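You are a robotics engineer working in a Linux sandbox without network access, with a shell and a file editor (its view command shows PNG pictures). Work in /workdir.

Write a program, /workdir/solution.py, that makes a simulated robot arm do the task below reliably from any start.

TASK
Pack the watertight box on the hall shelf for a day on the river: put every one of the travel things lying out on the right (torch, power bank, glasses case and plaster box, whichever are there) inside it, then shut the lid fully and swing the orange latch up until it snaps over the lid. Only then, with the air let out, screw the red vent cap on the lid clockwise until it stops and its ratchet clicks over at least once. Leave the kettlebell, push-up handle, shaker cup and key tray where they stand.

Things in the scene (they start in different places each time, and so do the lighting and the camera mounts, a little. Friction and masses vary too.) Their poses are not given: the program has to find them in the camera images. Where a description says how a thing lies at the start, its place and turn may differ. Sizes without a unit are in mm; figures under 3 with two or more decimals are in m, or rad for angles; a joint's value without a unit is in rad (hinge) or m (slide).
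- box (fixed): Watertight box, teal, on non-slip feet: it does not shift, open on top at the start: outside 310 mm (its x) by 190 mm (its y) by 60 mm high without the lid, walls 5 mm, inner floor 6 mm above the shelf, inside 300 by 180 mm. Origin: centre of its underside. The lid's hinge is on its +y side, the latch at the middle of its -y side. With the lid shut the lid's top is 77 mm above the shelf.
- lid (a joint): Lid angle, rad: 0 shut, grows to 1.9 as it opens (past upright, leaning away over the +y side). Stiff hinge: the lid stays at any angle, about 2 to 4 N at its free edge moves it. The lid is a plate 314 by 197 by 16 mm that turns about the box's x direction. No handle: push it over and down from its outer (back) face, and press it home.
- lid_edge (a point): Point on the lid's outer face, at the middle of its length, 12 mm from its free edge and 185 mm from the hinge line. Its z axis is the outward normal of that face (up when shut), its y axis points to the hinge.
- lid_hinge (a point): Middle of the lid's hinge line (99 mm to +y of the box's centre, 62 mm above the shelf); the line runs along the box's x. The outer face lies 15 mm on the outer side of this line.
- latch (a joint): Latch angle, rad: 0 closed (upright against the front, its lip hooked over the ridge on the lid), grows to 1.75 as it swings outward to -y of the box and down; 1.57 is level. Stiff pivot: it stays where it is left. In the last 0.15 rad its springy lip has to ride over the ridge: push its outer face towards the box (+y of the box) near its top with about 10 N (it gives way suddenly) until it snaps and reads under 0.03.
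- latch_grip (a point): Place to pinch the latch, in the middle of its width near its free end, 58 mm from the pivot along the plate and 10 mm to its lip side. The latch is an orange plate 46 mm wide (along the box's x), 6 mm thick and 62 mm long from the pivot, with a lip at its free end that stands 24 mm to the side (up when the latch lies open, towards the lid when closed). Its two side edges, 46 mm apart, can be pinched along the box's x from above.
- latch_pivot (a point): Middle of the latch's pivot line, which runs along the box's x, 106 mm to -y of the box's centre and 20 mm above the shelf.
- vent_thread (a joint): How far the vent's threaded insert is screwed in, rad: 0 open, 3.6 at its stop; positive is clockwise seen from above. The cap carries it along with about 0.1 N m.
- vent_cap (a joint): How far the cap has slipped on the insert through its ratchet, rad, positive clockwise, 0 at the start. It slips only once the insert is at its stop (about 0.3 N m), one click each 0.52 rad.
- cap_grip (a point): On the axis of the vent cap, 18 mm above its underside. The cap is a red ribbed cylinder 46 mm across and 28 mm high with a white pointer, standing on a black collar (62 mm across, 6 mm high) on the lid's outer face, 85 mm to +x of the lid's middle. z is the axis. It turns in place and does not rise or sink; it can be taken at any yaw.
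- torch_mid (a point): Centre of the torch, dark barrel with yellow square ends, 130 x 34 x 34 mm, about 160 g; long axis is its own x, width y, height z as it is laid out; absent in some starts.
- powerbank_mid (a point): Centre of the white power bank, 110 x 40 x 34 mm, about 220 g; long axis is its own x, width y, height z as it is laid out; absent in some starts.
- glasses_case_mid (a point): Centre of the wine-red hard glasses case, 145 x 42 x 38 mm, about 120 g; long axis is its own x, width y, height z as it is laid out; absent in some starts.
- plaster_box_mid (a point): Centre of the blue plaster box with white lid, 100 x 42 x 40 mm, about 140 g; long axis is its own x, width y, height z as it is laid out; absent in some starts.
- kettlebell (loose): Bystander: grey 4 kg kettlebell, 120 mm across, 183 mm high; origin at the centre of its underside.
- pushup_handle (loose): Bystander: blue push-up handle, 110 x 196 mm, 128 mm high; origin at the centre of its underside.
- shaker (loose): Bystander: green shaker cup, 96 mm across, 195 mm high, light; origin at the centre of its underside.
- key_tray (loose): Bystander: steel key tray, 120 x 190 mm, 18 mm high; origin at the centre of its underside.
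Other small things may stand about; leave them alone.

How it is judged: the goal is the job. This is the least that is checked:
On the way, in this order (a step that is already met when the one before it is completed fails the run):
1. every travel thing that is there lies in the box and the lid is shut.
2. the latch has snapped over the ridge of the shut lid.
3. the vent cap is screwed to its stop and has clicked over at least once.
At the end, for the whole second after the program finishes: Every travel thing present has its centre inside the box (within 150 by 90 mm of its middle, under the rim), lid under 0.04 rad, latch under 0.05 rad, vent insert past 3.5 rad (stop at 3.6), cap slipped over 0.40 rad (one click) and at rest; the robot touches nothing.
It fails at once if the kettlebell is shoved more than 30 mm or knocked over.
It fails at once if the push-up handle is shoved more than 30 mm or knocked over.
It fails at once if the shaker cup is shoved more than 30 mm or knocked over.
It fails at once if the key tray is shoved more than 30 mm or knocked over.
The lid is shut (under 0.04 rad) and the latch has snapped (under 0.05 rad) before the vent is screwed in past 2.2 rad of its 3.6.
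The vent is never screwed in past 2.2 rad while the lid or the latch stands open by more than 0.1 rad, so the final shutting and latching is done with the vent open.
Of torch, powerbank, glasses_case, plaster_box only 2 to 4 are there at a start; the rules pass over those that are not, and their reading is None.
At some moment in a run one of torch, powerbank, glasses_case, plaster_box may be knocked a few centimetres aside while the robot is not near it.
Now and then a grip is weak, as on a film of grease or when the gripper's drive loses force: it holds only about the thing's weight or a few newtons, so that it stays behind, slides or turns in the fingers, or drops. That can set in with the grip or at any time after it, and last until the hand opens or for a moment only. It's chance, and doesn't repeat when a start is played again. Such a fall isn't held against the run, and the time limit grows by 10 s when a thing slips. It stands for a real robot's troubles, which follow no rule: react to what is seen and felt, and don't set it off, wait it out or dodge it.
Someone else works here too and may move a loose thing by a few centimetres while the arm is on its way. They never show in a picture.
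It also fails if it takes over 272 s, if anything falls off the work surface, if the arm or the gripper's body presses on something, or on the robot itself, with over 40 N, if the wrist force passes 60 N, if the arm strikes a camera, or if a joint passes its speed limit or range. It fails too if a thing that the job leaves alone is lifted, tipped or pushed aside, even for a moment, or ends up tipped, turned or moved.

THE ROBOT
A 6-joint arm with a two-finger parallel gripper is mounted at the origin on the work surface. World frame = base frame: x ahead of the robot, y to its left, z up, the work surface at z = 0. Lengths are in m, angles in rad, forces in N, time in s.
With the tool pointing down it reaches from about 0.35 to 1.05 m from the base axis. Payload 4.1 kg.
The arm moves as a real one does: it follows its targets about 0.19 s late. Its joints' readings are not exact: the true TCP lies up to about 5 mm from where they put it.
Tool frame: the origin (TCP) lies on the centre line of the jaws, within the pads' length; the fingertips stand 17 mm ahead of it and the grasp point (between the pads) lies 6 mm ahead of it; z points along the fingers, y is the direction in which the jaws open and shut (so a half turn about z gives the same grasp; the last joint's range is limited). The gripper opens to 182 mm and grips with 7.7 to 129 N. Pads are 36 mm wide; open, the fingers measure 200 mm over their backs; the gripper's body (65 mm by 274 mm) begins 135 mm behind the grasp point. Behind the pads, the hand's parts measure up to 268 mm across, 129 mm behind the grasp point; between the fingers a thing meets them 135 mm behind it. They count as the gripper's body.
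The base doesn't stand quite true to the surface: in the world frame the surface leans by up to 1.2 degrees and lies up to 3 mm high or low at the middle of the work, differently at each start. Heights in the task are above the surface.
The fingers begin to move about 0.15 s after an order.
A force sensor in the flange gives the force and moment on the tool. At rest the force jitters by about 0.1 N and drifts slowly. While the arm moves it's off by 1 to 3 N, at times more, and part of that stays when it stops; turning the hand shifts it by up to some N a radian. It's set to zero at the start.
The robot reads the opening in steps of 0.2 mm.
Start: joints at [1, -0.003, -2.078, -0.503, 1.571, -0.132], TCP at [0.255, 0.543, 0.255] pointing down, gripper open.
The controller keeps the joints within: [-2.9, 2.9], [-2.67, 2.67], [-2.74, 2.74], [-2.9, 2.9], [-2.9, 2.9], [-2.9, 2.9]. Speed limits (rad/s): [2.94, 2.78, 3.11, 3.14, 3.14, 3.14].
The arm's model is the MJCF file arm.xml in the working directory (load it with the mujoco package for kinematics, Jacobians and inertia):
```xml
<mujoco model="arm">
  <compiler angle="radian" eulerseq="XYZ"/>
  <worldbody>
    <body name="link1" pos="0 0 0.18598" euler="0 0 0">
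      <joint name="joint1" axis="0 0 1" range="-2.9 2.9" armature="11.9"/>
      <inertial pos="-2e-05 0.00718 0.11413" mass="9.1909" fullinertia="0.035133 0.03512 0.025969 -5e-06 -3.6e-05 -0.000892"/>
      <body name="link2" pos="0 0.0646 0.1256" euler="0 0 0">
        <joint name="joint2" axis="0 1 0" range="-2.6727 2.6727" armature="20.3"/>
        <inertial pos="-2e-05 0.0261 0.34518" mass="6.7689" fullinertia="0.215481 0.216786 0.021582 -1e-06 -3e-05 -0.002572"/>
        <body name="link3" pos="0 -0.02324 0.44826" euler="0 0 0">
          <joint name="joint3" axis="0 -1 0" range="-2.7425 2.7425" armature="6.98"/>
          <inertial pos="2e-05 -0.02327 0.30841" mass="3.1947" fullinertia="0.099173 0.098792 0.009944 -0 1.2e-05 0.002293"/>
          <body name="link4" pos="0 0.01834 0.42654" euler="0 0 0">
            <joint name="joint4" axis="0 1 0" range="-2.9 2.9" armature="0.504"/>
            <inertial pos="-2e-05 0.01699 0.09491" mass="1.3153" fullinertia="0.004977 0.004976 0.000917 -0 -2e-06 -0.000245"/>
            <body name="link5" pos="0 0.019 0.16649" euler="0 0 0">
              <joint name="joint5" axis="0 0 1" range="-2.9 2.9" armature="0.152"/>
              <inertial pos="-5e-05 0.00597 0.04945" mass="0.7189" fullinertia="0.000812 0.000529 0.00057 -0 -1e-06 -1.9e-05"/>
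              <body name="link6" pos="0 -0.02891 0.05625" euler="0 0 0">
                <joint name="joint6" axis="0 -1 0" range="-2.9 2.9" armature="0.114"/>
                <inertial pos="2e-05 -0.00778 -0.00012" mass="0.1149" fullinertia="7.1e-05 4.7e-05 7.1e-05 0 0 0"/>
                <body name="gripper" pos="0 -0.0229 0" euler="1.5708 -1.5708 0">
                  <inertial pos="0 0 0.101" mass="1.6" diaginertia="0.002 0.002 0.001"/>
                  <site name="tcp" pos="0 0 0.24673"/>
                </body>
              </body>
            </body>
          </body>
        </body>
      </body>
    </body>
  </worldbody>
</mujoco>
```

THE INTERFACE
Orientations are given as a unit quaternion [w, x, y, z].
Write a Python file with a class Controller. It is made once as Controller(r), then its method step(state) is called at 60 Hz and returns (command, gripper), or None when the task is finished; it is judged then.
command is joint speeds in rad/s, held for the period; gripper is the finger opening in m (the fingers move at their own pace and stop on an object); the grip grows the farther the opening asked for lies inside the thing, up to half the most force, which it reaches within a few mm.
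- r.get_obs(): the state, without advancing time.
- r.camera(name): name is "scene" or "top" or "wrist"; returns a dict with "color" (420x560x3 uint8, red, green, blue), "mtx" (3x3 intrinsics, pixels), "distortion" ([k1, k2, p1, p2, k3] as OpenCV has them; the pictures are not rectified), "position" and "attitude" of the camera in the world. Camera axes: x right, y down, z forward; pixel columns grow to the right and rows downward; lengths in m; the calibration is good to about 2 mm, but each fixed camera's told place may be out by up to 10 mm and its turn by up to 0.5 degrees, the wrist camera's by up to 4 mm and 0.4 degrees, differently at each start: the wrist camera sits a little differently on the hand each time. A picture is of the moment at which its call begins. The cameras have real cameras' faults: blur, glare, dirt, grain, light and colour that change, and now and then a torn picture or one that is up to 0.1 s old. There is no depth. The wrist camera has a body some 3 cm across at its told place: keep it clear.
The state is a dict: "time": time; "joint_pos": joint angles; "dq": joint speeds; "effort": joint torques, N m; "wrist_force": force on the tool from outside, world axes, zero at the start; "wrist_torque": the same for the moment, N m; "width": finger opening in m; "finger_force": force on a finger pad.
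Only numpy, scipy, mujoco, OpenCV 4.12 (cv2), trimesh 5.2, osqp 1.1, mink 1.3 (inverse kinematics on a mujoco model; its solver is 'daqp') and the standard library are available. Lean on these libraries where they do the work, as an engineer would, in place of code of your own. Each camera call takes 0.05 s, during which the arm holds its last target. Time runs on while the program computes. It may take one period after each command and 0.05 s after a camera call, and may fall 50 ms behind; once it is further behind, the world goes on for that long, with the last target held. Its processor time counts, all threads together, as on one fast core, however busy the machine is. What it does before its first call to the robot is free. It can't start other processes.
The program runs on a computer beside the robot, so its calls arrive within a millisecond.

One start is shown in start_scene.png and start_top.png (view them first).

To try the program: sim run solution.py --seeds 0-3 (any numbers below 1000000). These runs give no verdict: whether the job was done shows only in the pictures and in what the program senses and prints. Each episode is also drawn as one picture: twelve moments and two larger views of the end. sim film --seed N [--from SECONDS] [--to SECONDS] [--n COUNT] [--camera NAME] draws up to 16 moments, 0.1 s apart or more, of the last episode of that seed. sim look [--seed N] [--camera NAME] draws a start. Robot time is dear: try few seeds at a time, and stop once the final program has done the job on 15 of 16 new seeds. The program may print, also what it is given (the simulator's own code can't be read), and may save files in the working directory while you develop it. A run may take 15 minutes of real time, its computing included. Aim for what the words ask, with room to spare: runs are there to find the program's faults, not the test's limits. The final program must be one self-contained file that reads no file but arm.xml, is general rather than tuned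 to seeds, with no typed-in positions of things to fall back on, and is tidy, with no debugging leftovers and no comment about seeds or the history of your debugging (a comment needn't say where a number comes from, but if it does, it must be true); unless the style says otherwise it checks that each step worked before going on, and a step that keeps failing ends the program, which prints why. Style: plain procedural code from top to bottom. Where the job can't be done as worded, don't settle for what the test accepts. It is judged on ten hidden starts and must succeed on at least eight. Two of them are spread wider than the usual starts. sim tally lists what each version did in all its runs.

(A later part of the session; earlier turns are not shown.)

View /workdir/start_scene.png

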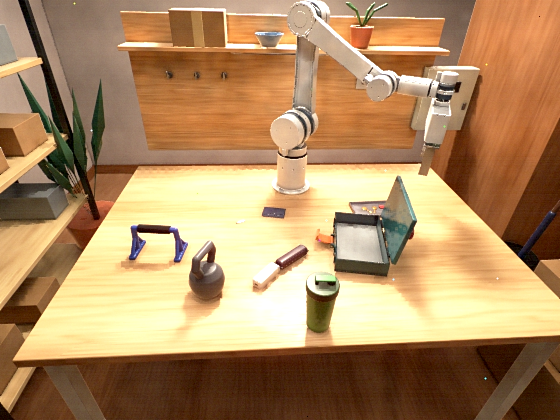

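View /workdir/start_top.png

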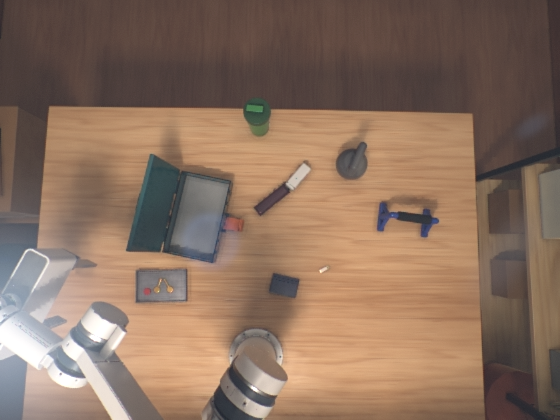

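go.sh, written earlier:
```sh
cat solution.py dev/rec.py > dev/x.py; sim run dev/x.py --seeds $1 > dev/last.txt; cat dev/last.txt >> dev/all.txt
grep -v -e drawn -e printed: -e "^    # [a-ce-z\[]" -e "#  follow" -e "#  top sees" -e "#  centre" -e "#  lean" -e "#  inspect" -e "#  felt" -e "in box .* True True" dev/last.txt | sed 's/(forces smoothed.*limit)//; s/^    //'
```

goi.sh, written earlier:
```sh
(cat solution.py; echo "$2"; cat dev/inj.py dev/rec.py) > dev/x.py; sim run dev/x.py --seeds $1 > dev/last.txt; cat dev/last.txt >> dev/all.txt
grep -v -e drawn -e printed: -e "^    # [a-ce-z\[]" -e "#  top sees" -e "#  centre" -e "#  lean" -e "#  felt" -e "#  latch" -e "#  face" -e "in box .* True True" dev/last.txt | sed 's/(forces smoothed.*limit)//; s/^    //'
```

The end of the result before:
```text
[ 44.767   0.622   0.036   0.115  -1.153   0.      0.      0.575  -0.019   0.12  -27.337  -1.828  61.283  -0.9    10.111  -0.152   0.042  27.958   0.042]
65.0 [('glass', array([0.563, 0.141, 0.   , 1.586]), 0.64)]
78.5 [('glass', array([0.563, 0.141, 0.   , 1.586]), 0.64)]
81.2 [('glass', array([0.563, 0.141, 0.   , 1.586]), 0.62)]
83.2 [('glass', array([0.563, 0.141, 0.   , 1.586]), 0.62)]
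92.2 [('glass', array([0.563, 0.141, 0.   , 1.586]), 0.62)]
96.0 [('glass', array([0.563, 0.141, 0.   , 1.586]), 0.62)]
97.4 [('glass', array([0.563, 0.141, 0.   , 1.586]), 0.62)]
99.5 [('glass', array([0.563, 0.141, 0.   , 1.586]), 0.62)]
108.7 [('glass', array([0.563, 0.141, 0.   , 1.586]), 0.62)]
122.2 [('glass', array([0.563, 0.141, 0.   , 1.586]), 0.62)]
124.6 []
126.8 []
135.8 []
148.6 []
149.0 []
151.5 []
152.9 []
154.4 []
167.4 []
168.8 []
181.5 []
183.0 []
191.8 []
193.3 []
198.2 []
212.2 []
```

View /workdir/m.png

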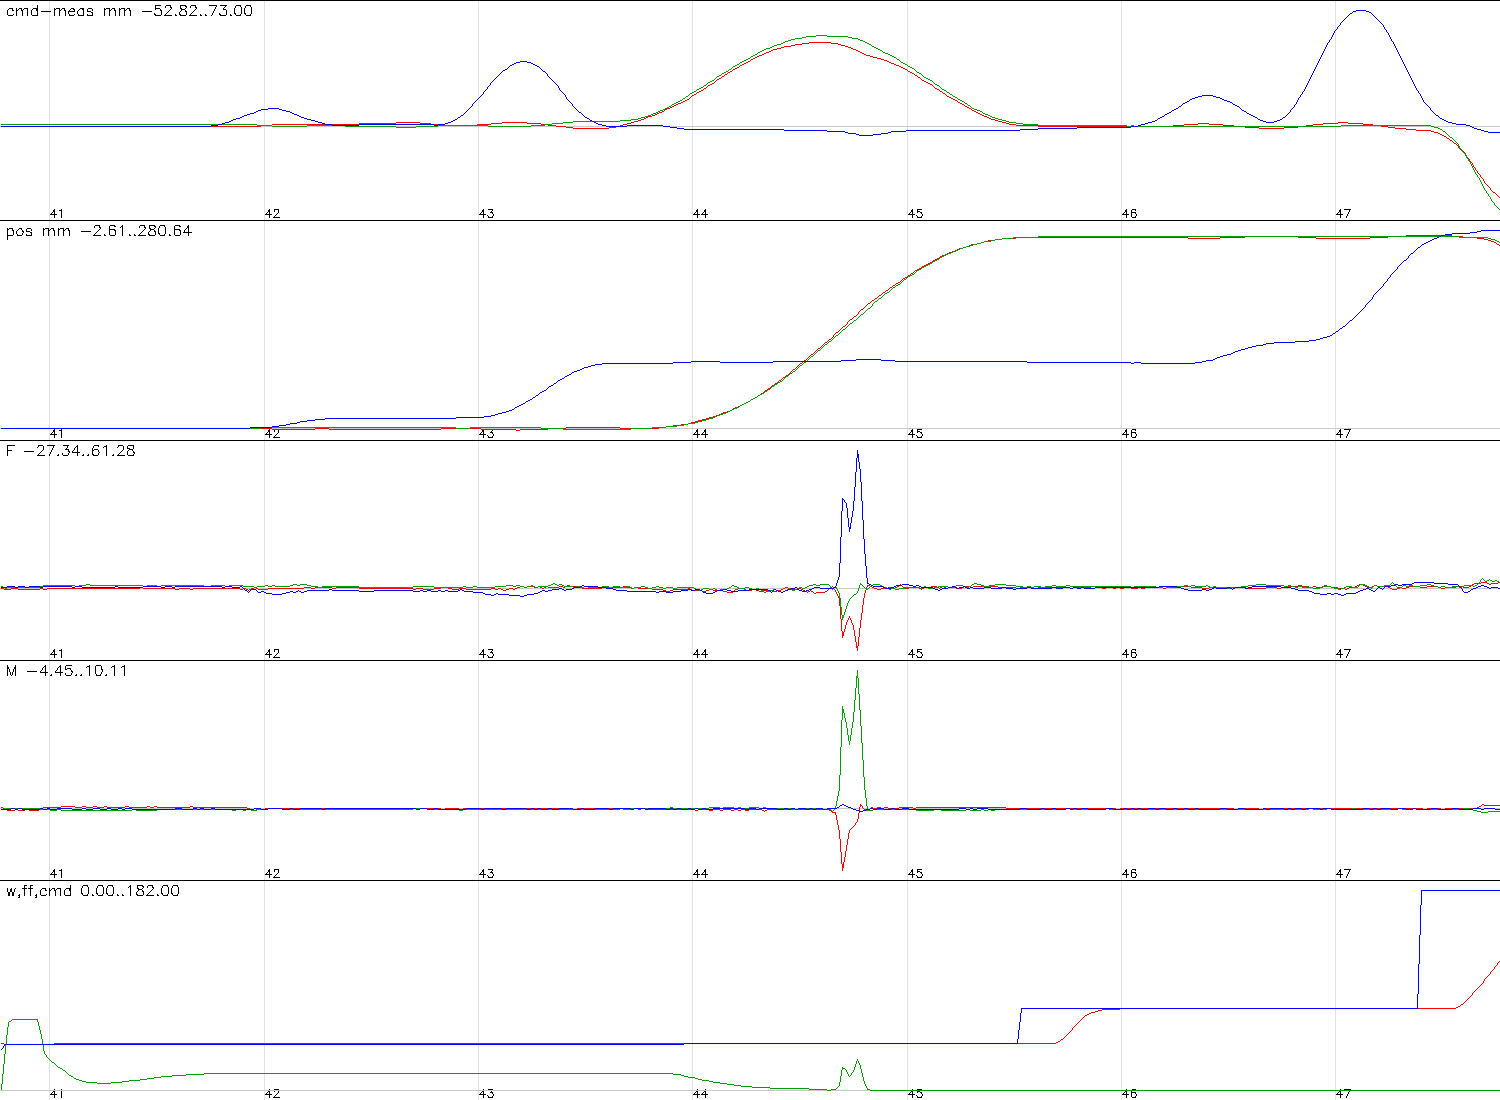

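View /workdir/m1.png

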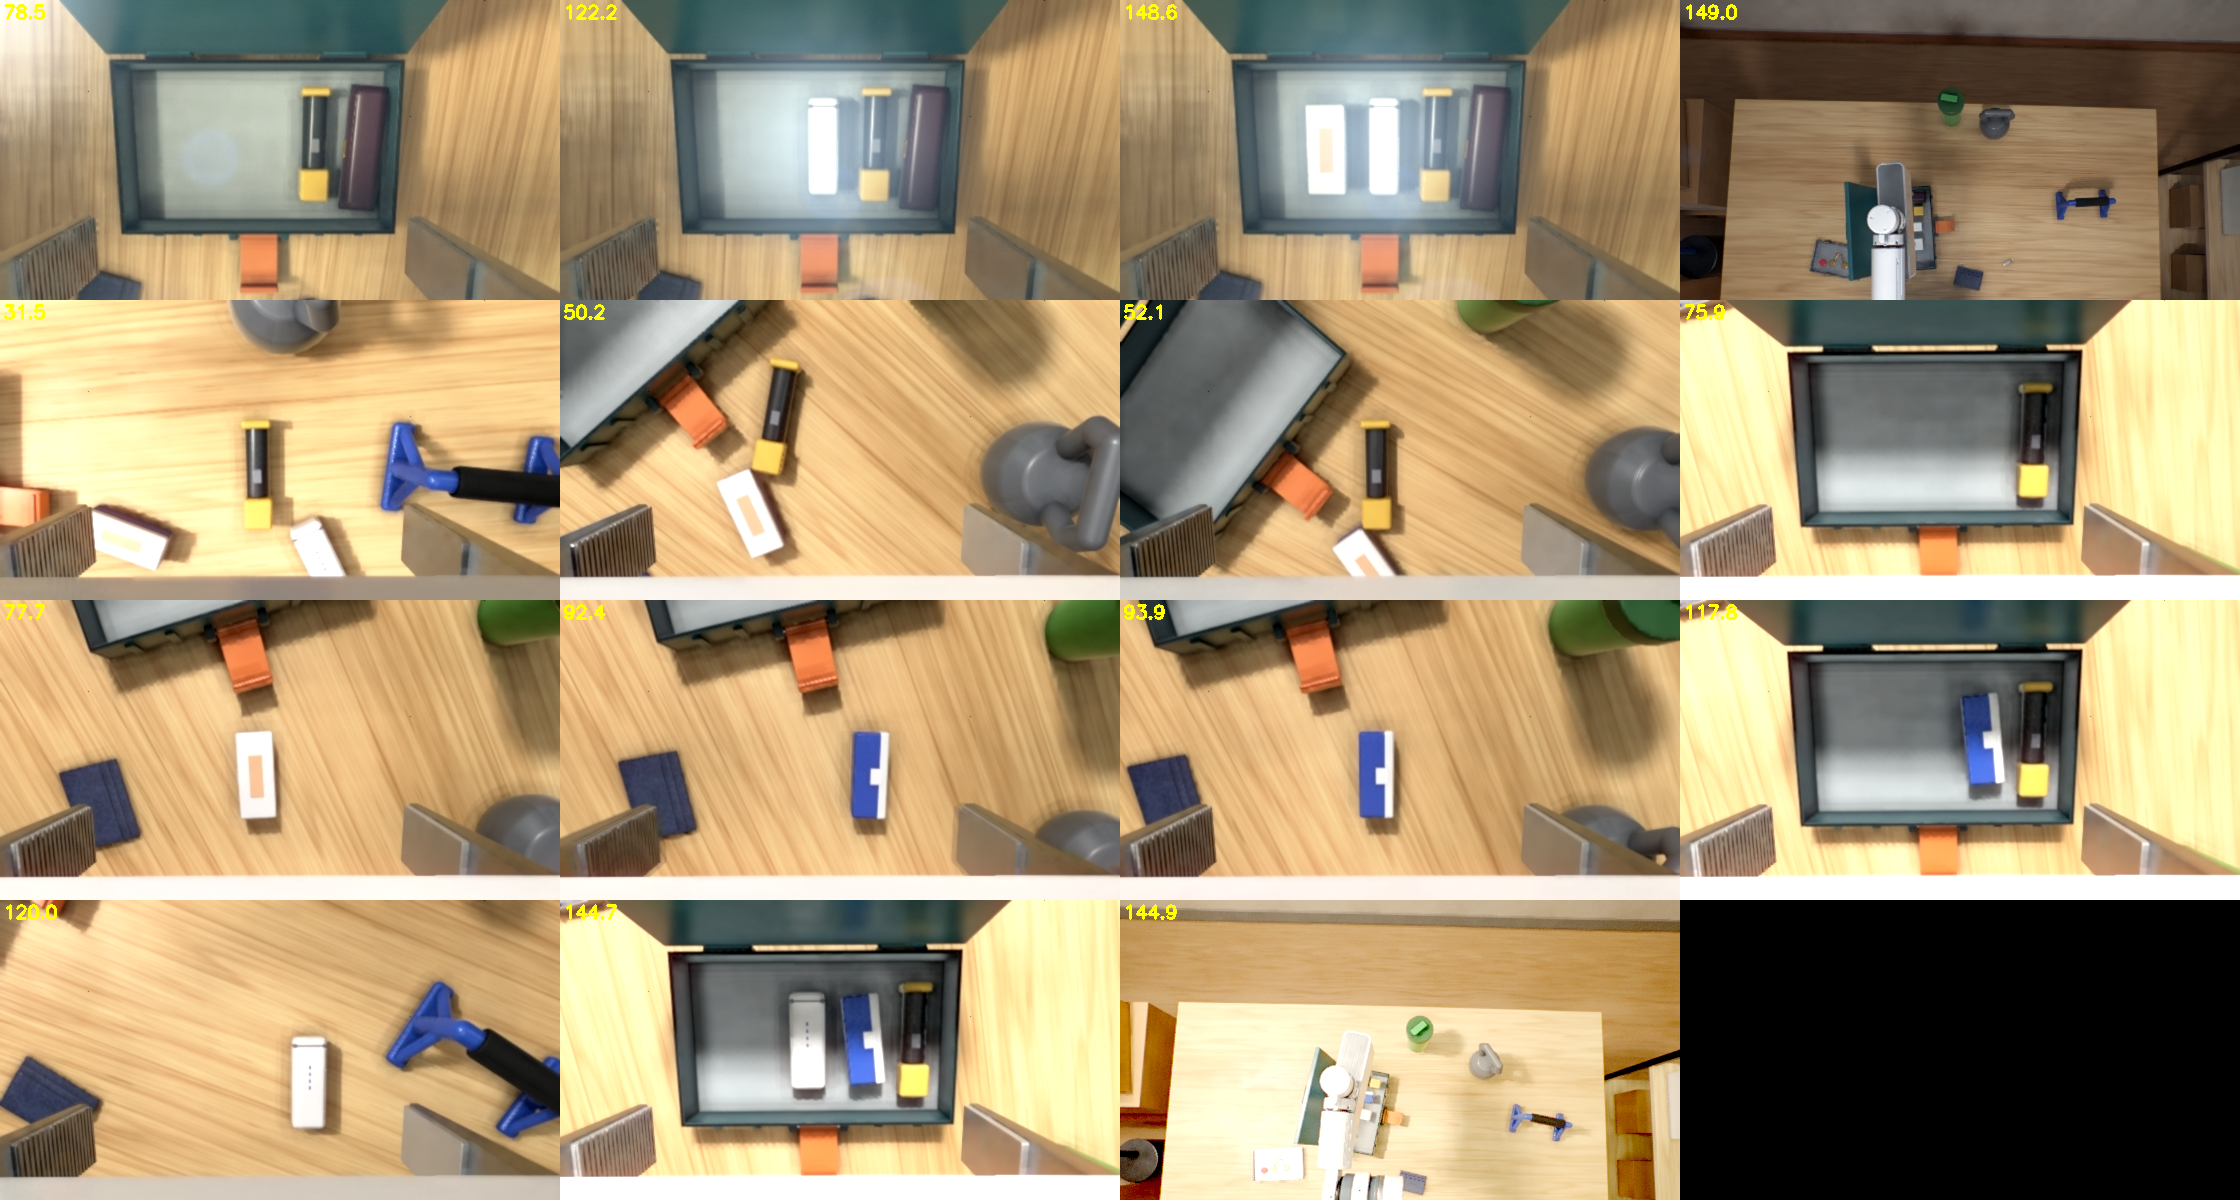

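```bash
cd /workdir && cat > dev/lt.py <<'E'
import sys; sys.path[:0]=['dev']
from off import *
import glob
def la(views,k,th,least=0):
    angles = np.arange(least, 1.76, .025)
    shapes = [[placed(bot.box, part) for part in latch_shape(angle)] for angle in angles]
    total = np.zeros(len(angles))
    for view in views:
        orange = np.tanh(k*np.maximum(view.image[..., :3] @ np.float32(ORANGER) - th, 0))
        gain = (orange - cv2.GaussianBlur(orange, (0, 0), 2)) * cv2.erode(view.image[..., 3], np.ones((9, 9)))
        for i, parts in enumerate(shapes):
            mask = np.zeros(gain.shape, np.uint8)
            for part in parts: cv2.fillConvexPoly(mask, outline_of(view, part), 1)
            total[i] += gain[mask > 0].sum()
    return angles[np.argmax(total)]
for f in sorted(glob.glob('dev/w/*.pkl')):
    P,L=read(f); W=[p for p in P if abs(p['info']['pose'][2]-.235)<1e-4][:6]
    if len(W)<6: continue
    V=[view(p) for p in W]
    print(f[6:14],*[np.array([la(V[i:i+2],k,th,.9*(i==0)) for i in (0,2,4)]).round(2) for k,th in ((1,.15),(2,.15),(3,.15),(3,.3))])
E
python dev/lt.py
```

```text
35385391 [1.48 0.45 0.02] [1.45 0.45 0.02] [1.53 0.45 0.02] [1.5  0.45 0.02]
36679703 [1.33 0.38 0.02] [1.35 0.38 0.02] [1.38 0.38 0.  ] [1.33 0.4  0.02]
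37152775 [1.43 0.78 0.  ] [1.4  0.78 0.  ] [1.4 0.8 0. ] [1.43 0.78 0.  ]
37261943 [1.35 0.6  0.  ] [1.4 0.6 0. ] [1.4 0.6 0. ] [1.4 0.6 0. ]
37611814 [1.65 0.45 0.38] [1.63 0.45 0.35] [1.63 0.45 0.35] [1.65 0.45 0.38]
38272149 [1.35 0.65 0.  ] [1.35 0.65 0.  ] [1.35 0.65 0.  ] [1.35 0.65 0.  ]
38458038 [1.7 0.5 0. ] [1.7 0.5 0. ] [1.7 0.5 0. ] [1.7 0.5 0. ]
38514866 [1.7  0.32 0.  ] [1.75 0.3  0.  ] [1.75 0.3  0.  ] [1.75 0.32 0.  ]
38905992 [1.45 0.65 0.  ] [1.45 0.65 0.  ] [1.45 0.68 0.  ] [1.45 0.68 0.  ]
39075959 [1.3 0.5 0. ] [1.35 0.5  0.  ] [1.35 0.5  0.  ] [1.35 0.5  0.  ]
39195403 [1.33 0.88 0.58] [1.4  0.9  0.58] [1.4  0.9  0.58] [1.33 0.88 0.58]
39311249 [1.63 0.88 0.55] [1.7  0.88 0.65] [1.73 0.9  0.65] [1.7  0.88 0.65]
40291669 [1.3  0.45 0.  ] [1.3  0.45 0.  ] [1.33 0.45 0.  ] [1.3  0.45 0.  ]
40948730 [1.53 0.52 0.02] [1.53 0.52 0.02] [1.53 0.52 0.02] [1.53 0.52 0.02]
41327782 [1.53 0.5  0.  ] [1.5 0.5 0. ] [1.5 0.5 0. ] [1.53 0.5  0.  ]
42188681 [1.73 0.48 0.  ] [1.73 0.45 0.  ] [1.73 0.52 0.  ] [1.73 0.5  0.  ]
42629988 [1.55 0.55 0.  ] [1.55 0.55 0.  ] [1.58 0.55 0.  ] [1.55 0.55 0.  ]
42729590 [1.73 0.48 0.  ] [1.73 0.48 0.  ] [1.7  0.48 0.  ] [1.75 0.48 0.  ]
42740123 [1.7  0.48 0.  ] [1.7  0.52 0.  ] [1.73 0.55 0.  ] [1.73 0.52 0.  ]
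```

```bash
cd /workdir && cat > dev/e3.py <<'E'
import sys; sys.path[:0]=['dev']
import ed,re
from ed import rep,cut
cut('def grasps_of(name):','GRASPS = {','''def grasps_of(name):
    """Ways to hold a thing, the plainest first.

    The hand takes it across, also off its middle, leaning or only by its top, or else by its ends.
    """
    length, width, height = SIZES[name]
    offsets = (0, -.015, -.03) if name == "torch" else (0, -.015, .015, -.03, .03)
    holds = [(offset, yaw, BARREL if name == "torch" else width) for offset in offsets for yaw in (0, np.pi)]
    holds += [(0, yaw, length) for yaw in (-np.pi / 2, np.pi / 2)]
    leans = list(product((0, -.2, .2, -.4, .4, -.55, .55), (0, -.11, .11, -.22, .22), [False]))
    leans += [(0, roll, True) for roll in (0, -.11, .11) if name != "torch"]
    grasps = []
    for (offset, yaw, span), (pitch, roll, by_top), gap in product(holds, leans, (.016, .011, .006)):
        if span < length or roll == 0:
            tips = height - .013 if by_top else max(.006, .003 + (span / 2 + gap + .009) * abs(roll))
            cost = 8 * abs(offset) + abs(pitch) + 2.5 * abs(roll) + 2 * (span == length) + 2 * by_top + 40 * (.016 - gap)
            grasps.append(SimpleNamespace(
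                offset=offset, yaw=yaw, pitch=pitch, roll=roll, width=span, opening=span + 2 * gap, cost=cost,
                height=tips + TIP * np.cos(pitch) + .015 * abs(np.sin(pitch))))
    return sorted(grasps, key=lambda grasp: grasp.cost)


''')
rep('''    """The lowest TCP height at which the held thing gets to above the goal."""''',
'''    """The lowest TCP height at which the held thing gets to above the goal, and clears the rim even if it droops."""''')
rep('(.115, .15, .19, .25)','(.16, .19, .25)')
rep('''    for pose in (bot.pose, at_height(height), at_height(height, goal), at_height(goal[2] + .064, goal)):
        yield from move(pose, .25, .1)
''','''    for pose in (bot.pose, at_height(height), at_height(height, goal), at_height(goal[2] + .085, goal)):
        yield from move(pose, .25, .1)
''')
rep('''    if ((yield from move(at_height(goal[2] + .043, goal), .03, .15, limit=4))
''','''    if ((yield from move(at_height(goal[2] + .043, goal), .04, .15, limit=4))
''')
rep('''        if thing.sure < SURE - .1 and not thing.laid:
''','''        if thing.sure < SURE - .1 and not thing.laid and thing.kind in bot.missing:
''')
rep('''"""Look into the box. A thing that was not felt to lie down there and is not seen either goes missing."""''',
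'''"""Look into the box. A thing that was neither felt to lie down there nor seen there stays missing."""''')
rep('''    yield from look_at_latch(.9)
    for _ in range(6):''','''    yield from look_at_latch(.9)
    stops = 0       # pushes in a row that ended hard at the place of the upright plate
    for _ in range(6):''')
rep('''        yield from look_at_latch(.9 * missed)
        if not missed and face > -.114 and bot.latch < .11:
''','''        stops = stops + 1 if face > -.114 and not missed else 0
        yield from look_at_latch(.9 * missed)
        # Glare can mislead the pictures, so a second such push counts in their place.
        if stops > 1 or stops and bot.latch < .11:
''')
ed.save()
E
python dev/e3.py; python - <<'E'
import sys,time; sys.path[:0]=['dev']
from off import *
P,L=read('dev/w/39881483.pkl'); p=P[-1]; view(p); i=p['info']
bot.things=[Thing(**t) for t in i['things']]; bot.bystanders=[Thing(**t) for t in i['bystanders']]; bot.pose=i['pose']
print(in_box_frame(bot.things[0].pose), bot.things[0].pose[3]-bot.box[3], is_perched(bot.things[0]))
t=time.time(); print(plan_grasp(bot.things[0]),time.time()-t)
E
```

```text
[-0.053 -0.147  0.   ] 1.650000155395339 False
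namespace(offset=0.03, yaw=3.141592653589793, pitch=0, roll=0.11, width=0.042, opening=0.07400000000000001, cost=np.float64(3.842288630812254), height=np.float64(0.044000000000000004), hand=array([ 0.551, -0.049,  0.044, -1.292,  0.   ,  0.11 ])) 0.6062984466552734
```

```bash
cd /workdir && sh goi.sh 24-25 "_WHICH=(1,);_WHEN=(1.8,2.6);_MODES=['weak']"; python dev/chk.py
```

View /workdir/m0.png

```text
seed 24: ran (207.79 s, 7.64 s of it while the program computed)
  peaks : {'wrist_N': 26.33, 'joint_speed': 0.76}; upsets: ['powerbank knocked at 29.8 s', 'torch was moved 35 mm at 32.8 s']
# dev/w/37611814.pkl
  21.1 s  box at [ 0.5227  0.1114  0.     -0.1747], lid open by 1.63 rad
  28.0 s  lying out: torch, plaster box, power bank
  33.9 s  the torch has been moved
  44.5 s  INJECT weak at [ 0.036 -0.436  0.155]
  46.7 s  the torch slipped out of the fingers
 136.5 s  lying out: nothing
 136.5 s  in the box: torch, plaster box, power bank
 147.9 s  the lid is shut, its top at 77.2 mm
 185.8 s  the latch has snapped
 205.7 s  the cap has turned by 4.98 rad and resisted with 0.24 N m
 205.7 s  done
seed 25: ran (127.05 s, 5.98 s of it while the program computed)
  peaks : {'wrist_N': 21.17, 'joint_speed': 0.76}
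# dev/w/39881483.pkl
  21.7 s  box at [0.5817 0.0773 0.     0.2   ], lid open by 1.73 rad
  28.2 s  lying out: plaster box, power bank
  43.7 s  INJECT weak at [-0.215 -0.215  0.16 ]
  45.6 s  the plaster box slipped out of the fingers
 110.1 s  lying out: nothing
 110.1 s  in the box: upturned plaster box, power bank
 121.5 s  the lid is shut, its top at 77.4 mm
 124.9 s  giving up: a bystander leaves the hand no room at the latch
2 run
24 shaker [0. 1. 0.] push-up handle [ 0.  0. -5.] kettlebell [1. 1. 0.]
25 shaker [-1.  2.  0.] push-up handle [ -1.   1. -15.] kettlebell [0. 1. 0.]
```

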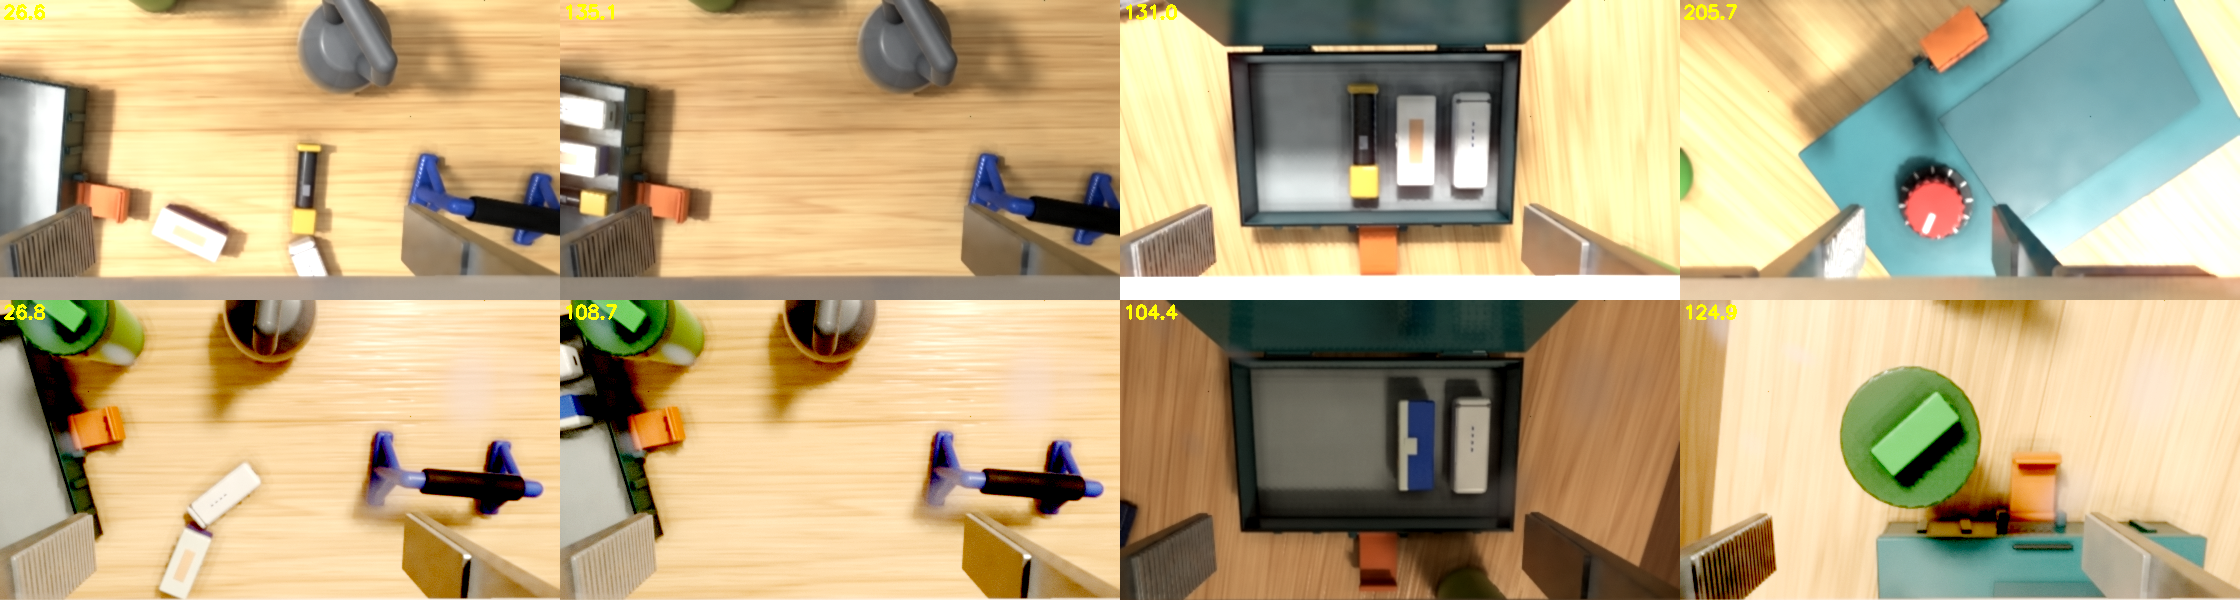

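```bash
cd /workdir && cat > dev/ln.py <<'E'
import sys,time; sys.path[:0]=['dev']
from off import *
import glob
for f in sorted(glob.glob('dev/w/*.pkl')):
    P,L=read(f); i=P[-1]['info']
    if 'bystanders' in i and i['bystanders']:
        bot.box=i['box']; print(f[6:14],[(t['name'][:4],in_box_frame(t['pose'])[:2].round(3)) for t in i['bystanders'] if t['name'][0]!='p'])
P,L=read('dev/w/39881483.pkl'); p=P[-1]; view(p); i=p['info']
bot.things=[]; bot.bystanders=[Thing(**t) for t in i['bystanders']]; bot.pose=i['pose']
print(latch_angle([view(P[-2]),view(P[-1])],.9))
pts=obstacles(box=False)
def pinching(angle, pitch, roll):
    pose = on_box(0, *latch_point(angle, .058, .008), -np.pi / 2, pitch, roll)
    return pose - np.r_[.006 * attitude(pose)[:, 2], 0, 0, 0]
def pushing(angle, pitch, roll):
    pose = on_box(0, *latch_point(angle, .052, -.003), -np.pi / 2, pitch, roll)
    return pose - np.r_[attitude(pose) @ (-.0145, 0, TIP), 0, 0, 0]
print(in_box_frame(pinching(1.5,.3,0)[:3]-.2*attitude(pinching(1.5,.3,0))[:,2]),in_box_frame(pinching(1.5,0,.3)[:3]-.2*attitude(pinching(1.5,0,.3))[:,2]))
for a in (1.7,1.4,1.1,.8,.4):
  print(a)
  for pitch in (0,-.15,-.3,-.45,-.6):
    print('  ',pitch,np.array([body_room(pts,pinching(a,pitch,r)[None])[0]*1e3 for r in (-.4,-.3,-.2,-.1,0,.1,.2,.3,.4)]).round(0))
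for a in (.9,.6,.3,0):
    print('push',a,np.array([body_room(pts,pushing(a,.28,r)[None])[0]*1e3 for r in (-.4,-.3,-.2,-.1,0,.1,.2,.3,.4)]).round(0))
E
python dev/ln.py
```

```text
35385391 [('shak', array([ 0.235, -0.27 ])), ('kett', array([ 0.153, -0.469]))]
36679703 [('shak', array([ 0.301, -0.209])), ('kett', array([ 0.247, -0.392]))]
37152775 [('shak', array([ 0.285, -0.333])), ('kett', array([ 0.225, -0.591]))]
37261943 [('shak', array([ 0.301, -0.249])), ('kett', array([ 0.34 , -0.485]))]
37611814 [('shak', array([ 0.305, -0.169])), ('kett', array([ 0.261, -0.429]))]
38050038 [('shak', array([ 0.366, -0.242])), ('kett', array([ 0.332, -0.547]))]
38272149 [('shak', array([ 0.333, -0.161])), ('kett', array([ 0.456, -0.437]))]
38458038 [('shak', array([ 0.261, -0.272])), ('kett', array([ 0.165, -0.362]))]
38514866 [('shak', array([ 0.308, -0.255])), ('kett', array([ 0.312, -0.471]))]
38754829 [('shak', array([ 0.283, -0.155])), ('kett', array([ 0.336, -0.342]))]
38905992 [('shak', array([ 0.274, -0.22 ])), ('kett', array([ 0.134, -0.573]))]
39075959 [('shak', array([ 0.151, -0.286])), ('kett', array([ 0.159, -0.481]))]
39195403 [('shak', array([ 0.171, -0.169])), ('kett', array([ 0.092, -0.391]))]
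39311249 [('shak', array([ 0.176, -0.45 ])), ('kett', array([ 0.205, -0.701]))]
39881483 [('shak', array([ 0.113, -0.192])), ('kett', array([ 0.095, -0.406]))]
40291669 [('shak', array([ 0.198, -0.179])), ('kett', array([ 0.194, -0.378]))]
40948730 [('shak', array([ 0.432, -0.196])), ('kett', array([ 0.373, -0.354]))]
41327782 [('shak', array([ 0.282, -0.151])), ('kett', array([ 0.356, -0.356]))]
42188681 [('shak', array([ 0.32 , -0.232])), ('kett', array([ 0.271, -0.42 ]))]
42629988 [('shak', array([ 0.268, -0.197])), ('kett', array([ 0.237, -0.469]))]
42729590 [('kett', array([ 0.167, -0.484]))]
42740123 [('shak', array([ 0.257, -0.218])), ('kett', array([ 0.147, -0.28 ]))]
1.4750000000000005
[-0.    -0.224  0.229] [-0.061 -0.163  0.229]
1.7
   0 [-38. -37. -37. -37. -37. -37. -33. -23. -12.]
   -0.15 [-38. -38. -38. -36. -34. -29. -24. -16.  -7.]
   -0.3 [-24. -22. -21. -19. -16. -13.  -8.  -4.   6.]
   -0.45 [-11.  -9.  -7.  -4.   0.   5.  11.  18.  28.]
   -0.6 [-0.  4.  9. 14. 19. 26. 33. 41. 50.]
1.4
   0 [-36. -36. -36. -36. -33. -26. -17.  -7.   4.]
   -0.15 [-38. -36. -35. -35. -33. -24. -14.  -3.   9.]
   -0.3 [-22. -21. -19. -16. -13. -11.  -8.   3.  16.]
   -0.45 [-10.  -8.  -5.  -0.   3.   8.  14.  21.  32.]
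   -0.6 [ 2.  6. 10. 16. 22. 28. 36. 44. 50.]
1.1
   0 [-37. -37. -32. -28. -18. -10.  -2.   8.  19.]
   -0.15 [-31. -30. -29. -28. -18.  -7.   3.  13.  25.]
   -0.3 [-17. -15. -13. -10.  -7.  -3.   8.  20.  32.]
   -0.45 [-4. -2.  1.  5. 10. 15. 23. 33. 45.]
   -0.6 [ 7. 12. 18. 24. 30. 36. 43. 50. 50.]
0.8
   0 [-37. -35. -29. -18.  -5.   3.  11.  21.  31.]
   -0.15 [-20. -20. -18. -15.  -3.   7.  17.  28.  39.]
   -0.3 [-8. -5. -2.  1.  3. 14. 25. 36. 48.]
   -0.45 [ 6.  9. 13. 18. 22. 30. 39. 50. 50.]
   -0.6 [19. 24. 29. 35. 42. 48. 50. 50. 50.]
0.4
   0 [-16. -16. -16.  -7.   6.  14.  24.  34.  44.]
   -0.15 [-2. -0.  1.  2. 11. 22. 33. 44. 50.]
   -0.3 [12. 15. 18. 20. 27. 36. 46. 50. 50.]
   -0.45 [26. 30. 34. 38. 44. 50. 50. 50. 50.]
   -0.6 [39. 44. 50. 50. 50. 50. 50. 50. 50.]
push 0.9 [-37. -34. -31. -27. -23. -17.  -7.   4.  17.]
push 0.6 [-38. -30. -21. -19. -14.  -8.   1.  12.  24.]
push 0.3 [-36. -31. -21. -13.  -8.  -2.   6.  17.  28.]
push 0 [-36. -35. -23. -10.  -5.   0.   9.  18.  29.]
```

```bash
cd /workdir && cat > dev/e4.py <<'E'
import sys; sys.path[:0]=['dev']
import ed,re
from ed import rep,cut
cut('def best_lean(','def raise_latch','''def best_lean(hand_at, pitches, start):
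    """(pitch, roll) that keeps the hand's body clear of the bystanders while the latch swings up from `start`.

    The hand's path is hand_at(latch angle, pitch, roll); the first of the pitches is the one preferred.
    """
    points, rooms = obstacles(box=False), {}
    for lean in product(pitches, (0, -.1, .1, -.2, .2, -.3, .3, -.4, .4)):
        hands = np.array([hand_at(angle, *lean) for angle in np.linspace(start, 0, 8)])
        rooms[lean] = body_room(points, hands).min()
    for lean in sorted(rooms, key=lambda lean: abs(lean[0] - pitches[0]) + 2 * abs(lean[1]) + 60 * max(.015 - rooms[lean], 0)):
        if rooms[lean] > .002 and arm_fits(points, hand_at(start, *lean)):
            return lean
    raise Failure("a bystander leaves the hand no room at the latch")


''')
rep('''    for lean in sorted(rooms, key=lambda lean: abs(lean[0] - pitches[0]) + 2 * abs(lean[1]) + 60 * max(.015 - rooms[lean], 0)):
''','''    costs = {lean: abs(lean[0] - pitches[0]) + 2 * abs(lean[1]) + 60 * max(.015 - rooms[lean], 0) for lean in rooms}
    for lean in sorted(costs, key=costs.get):
''')
rep('''    lean = best_lean(pinching, (0, -.15, .15))
    start, opening = pinching(bot.latch, *lean), .064 + .05 * abs(lean[1])
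    yield from travel(at_height(start[2] + .004, start), opening, .2)
    yield from feel_down(start[2])
''','''    lean = best_lean(pinching, (0, .15, -.15, -.3, -.45, -.6), bot.latch)
    start, opening = pinching(bot.latch, *lean), .064 + .05 * abs(lean[1])
    height = max(start[2], .003 + np.abs(attitude(start)[2]) @ (.018, opening / 2 + .01, TIP))
    yield from travel(at_height(height + .004, start), opening, OVER_LATCH)
    yield from feel_down(height)
''')
rep('''    lean, start = best_lean(pushing, (.28,)), max(bot.latch, .1) + .25
''','''    start = max(bot.latch, .1) + .25
    lean = best_lean(pushing, (.28, .2), start)
''')
rep("yield from travel(outside, 0., .2)","yield from travel(outside, 0., OVER_LATCH)")
rep("travel(on_box(x, -.135, .235, -np.pi / 2), WIDE_OPEN, .235)","travel(on_box(x, -.135, OVER_LATCH, -np.pi / 2), WIDE_OPEN, OVER_LATCH)")
rep('''CREEP = .007 ''','''OVER_LATCH = .235   # the same once the lid is shut
CREEP = .007 ''')
ed.save()
E
python dev/e4.py; sh go.sh 25; python dev/chk.py; python dev/lg.py 95 150 dev/w/39881483.pkl
```

View /workdir/m.png

```text
seed 25: ran (151.71 s, 4.94 s of it while the program computed)
  peaks : {'wrist_N': 27.5, 'joint_speed': 0.76}
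# dev/w/39881483.pkl
  21.7 s  box at [0.5818 0.0768 0.     0.1981], lid open by 1.73 rad
  28.3 s  lying out: plaster box, power bank
  88.4 s  lying out: nothing
  88.4 s  in the box: plaster box, power bank
  99.8 s  the lid is shut, its top at 77.4 mm
 130.0 s  the latch has snapped
 149.6 s  the cap has turned by 5.07 rad and resisted with 0.27 N m
 149.6 s  done
1 run
25 shaker [-1.  1.  0.] push-up handle [ -1.   0. -10.] kettlebell [ 1. -1.  0.]
```

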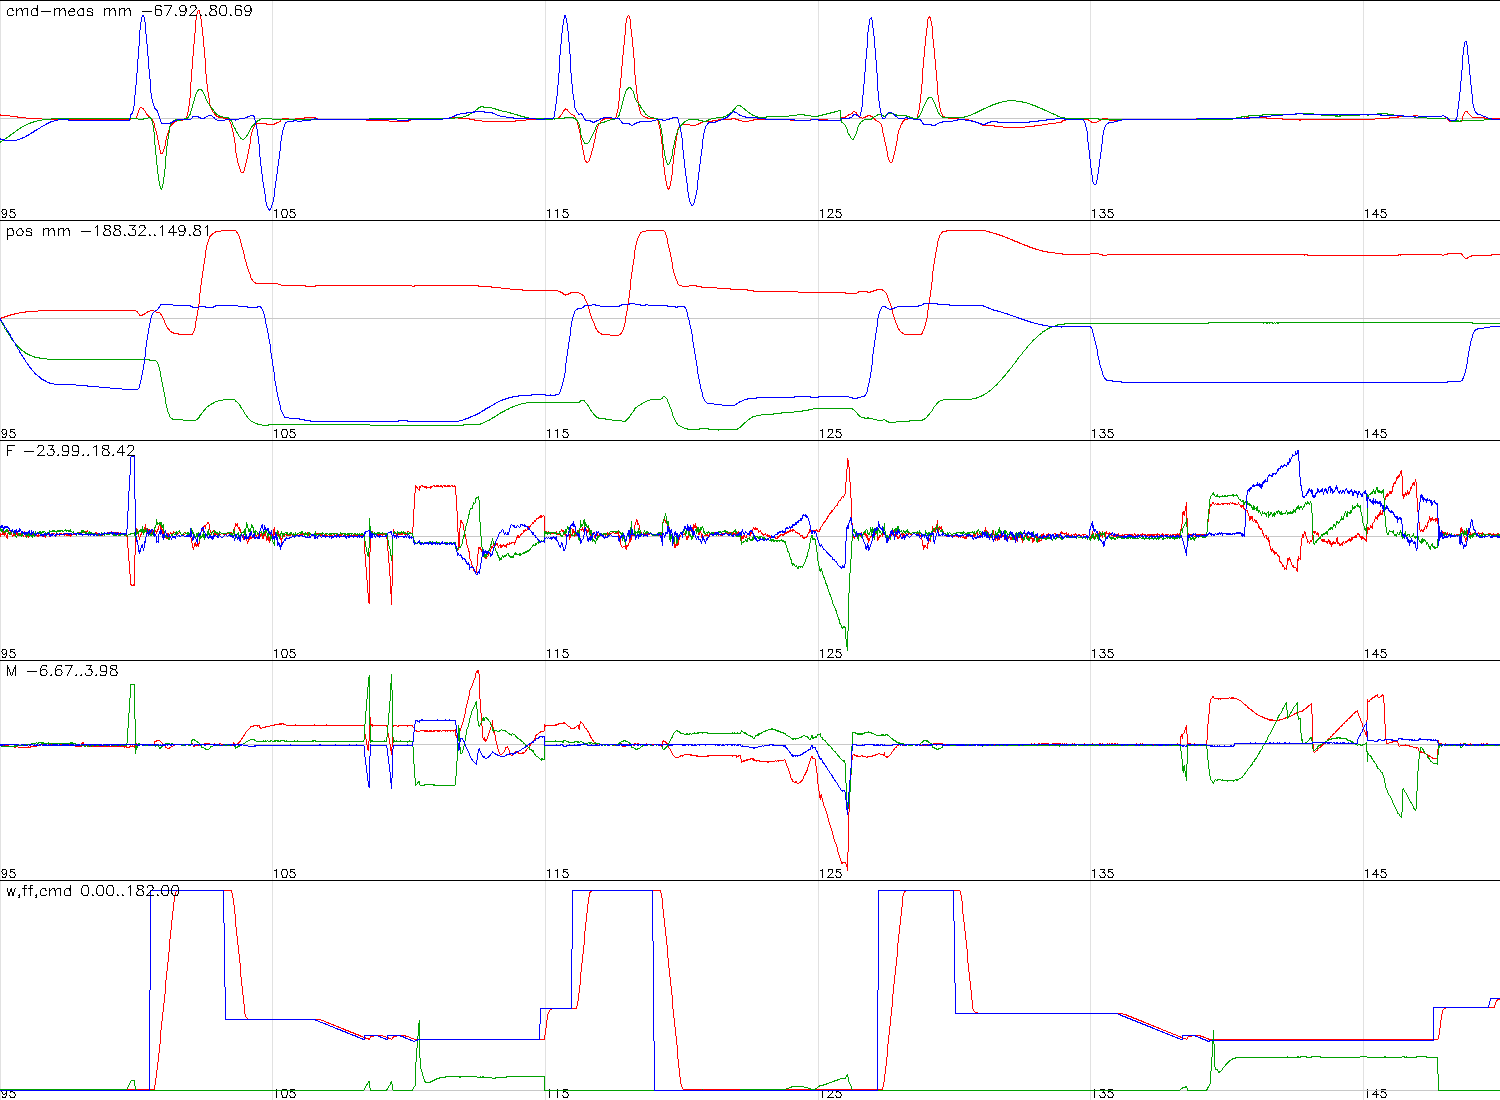

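```bash
cd /workdir && cat > dev/e5.py <<'E'
import sys; sys.path[:0]=['dev']
import ed,re
from ed import rep,cut
rep('''    """Points on everything that stands about, with the margin to keep from each in a fourth column."""''','''    """Points on the box, the things and the bystanders, with the margin to keep from each in a fourth column."""''')
ed.save()
E
python dev/e5.py; sed -n 269p solution.py; python - <<'E'
import ast,re
s=open('solution.py').read(); t=ast.parse(s)
names=[n.name for n in ast.walk(t) if isinstance(n,(ast.FunctionDef,ast.ClassDef))]+[x.id for n in ast.walk(t) if isinstance(n,ast.Name) and isinstance(n.ctx,ast.Store) for x in [n]]
print([n for n in set(names) if len(re.findall(r'\b'+n+r'\b',s))<2])
E
grep -n "#" solution.py | grep -v -- "-----"
```

```text
    inner, outer = (opening if closed is None else closed) / 2, opening / 2 + .01
['Controller', '__init__']
23:TIP = .017          # fingertips ahead of the TCP
25:TRAVEL = .3         # TCP height at which the fingertips clear everything, the open lid included
26:OVER_LATCH = .235   # the same once the lid is shut
27:CREEP = .007        # speed at which a hard contact can still be felt in time
33:BARREL = .027       # the torch is gripped by its barrel
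34:SURE = .62          # quality of a match from which a thing counts as seen
37:bot = SimpleNamespace()     # the robot's state and all that is known about the scene
48:    sure: float                 # quality of its match in the pictures
49:    laid: bool = False          # it was felt to lie down on the box's floor
50:    tidy: bool = False          # it lies across the box, where it was put
51:    dropped: bool = False       # it has fallen, and may lie on any side
52:    refused: int = 0            # how often no grasp was found for it
53:    in_the_way: bool = False    # it is in the box but must be laid anew
105:# A colour is (lightness, blue minus red, green minus both), in logarithms relative to the wood around.
107:COLOURS = {  # lower corner, then upper corner of each colour's range
120:# Weights on the step in colour from the outside of an outline to its inside.
315:    # In a dark picture a lower black level keeps dark things apart from their shadows.
594:    return np.r_[speed + .8 * (tcp() - bot.pose[:3]), 0, 0, 0] / RATE     # the last term keeps it from winding up
781:    # The two white things can be taken for each other, so they are looked for even if one of that name is packed.
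787:        # In a dark picture a shadow looks much like the glasses case.
969:        # A last look from close above and a little behind, in case it was moved while the arm came down.
1178:        # The hand leans outward so that the fingertips' edge bears on the plate and leaves the lip free to spring.
1210:    stops = 0       # pushes in a row that ended hard at the place of the upright plate
1220:        # Glare can mislead the pictures, so a second such push counts in their place.
1264:    bot.felt = np.zeros(2)      # how far from where it was seen the latch was felt, in the box's frame
```

```bash
cd /workdir && awk 'length>125{print FNR": "$0}' solution.py; cat > fin.sh <<'E'
sim run solution.py --seeds $1 | sed 's/(forces smoothed.*limit)//; s/^    //' | grep -v printed: | tee -a dev/final.txt
E
mv fin.sh dev/fin.sh; md5sum solution.py; sh dev/fin.sh 100-103
```

```text
270:     return distance(points, poses[:, :3], attitude(poses), (0, (inner + outer) / 2, -.054), (.018, (outer - inner) / 2, .071))
bffaf2c501541f5d68c127b9a12c2aaf  solution.py
seed 100: ran (180.44 s, 6.62 s of it while the program computed)
  peaks : {'wrist_N': 31.7, 'joint_speed': 0.76}; upsets: ['glasses_case knocked at 7.9 s']
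  21.6 s  box at [0.5252 0.0816 0.     0.0031], lid open by 1.73 rad
  28.4 s  lying out: torch, glasses case, power bank
 120.5 s  lying out: nothing
 120.5 s  in the box: torch, glasses case, power bank
 131.4 s  the lid is shut, its top at 77.3 mm
 159.5 s  the latch has snapped
 178.4 s  the cap has turned by 5.01 rad and resisted with 0.27 N m
 178.4 s  done
seed 101: ran (182.42 s, 4.71 s of it while the program computed)
  peaks : {'wrist_N': 27.52, 'joint_speed': 0.76}; upsets: ['torch knocked at 29.5 s']
  22.5 s  box at [0.4819 0.1891 0.     0.0502], lid open by 1.72 rad
  29.3 s  lying out: torch, plaster box, power bank
 120.8 s  lying out: nothing
 120.8 s  in the box: torch, plaster box, power bank
 131.5 s  the lid is shut, its top at 77.2 mm
 159.7 s  the latch has snapped
 180.4 s  the cap has turned by 4.89 rad and resisted with 0.20 N m
 180.4 s  done
seed 102: ran (151.83 s, 6.23 s of it while the program computed)
  peaks : {'wrist_N': 28.08, 'joint_speed': 0.76}; upsets: ['powerbank knocked at 10.5 s', 'torch was moved 26 mm at 33.9 s']
  21.1 s  box at [ 0.4847  0.2359  0.     -0.0851], lid open by 1.79 rad
  28.0 s  lying out: torch, power bank
  91.7 s  lying out: nothing
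  91.7 s  in the box: torch, power bank
 103.0 s  the lid is shut, its top at 77.2 mm
 130.6 s  the latch has snapped
 149.8 s  the cap has turned by 5.01 rad and resisted with 0.24 N m
 149.8 s  done
seed 103: ran (152.38 s, 4.57 s of it while the program computed)
  peaks : {'wrist_N': 27.83, 'joint_speed': 0.76}; upsets: ['plaster_box knocked at 22.6 s', 'glasses_case was moved 18 mm at 32.4 s']
  21.7 s  box at [0.4522 0.2531 0.     0.1605], lid open by 1.84 rad
  28.6 s  lying out: glasses case, plaster box
  33.5 s  the glasses case has been moved
  91.2 s  lying out: nothing
  91.2 s  in the box: glasses case, plaster box
 102.5 s  the lid is shut, its top at 77.3 mm
 130.5 s  the latch has snapped
 150.3 s  the cap has turned by 5.04 rad and resisted with 0.23 N m
 150.3 s  done
seed 100 drawn, picture: /workdir/pics/film_56_100.png
seed 101 drawn, picture: /workdir/pics/film_56_101.png
seed 102 drawn, picture: /workdir/pics/film_56_102.png
seed 103 drawn, picture: /workdir/pics/film_56_103.png
4 run
```

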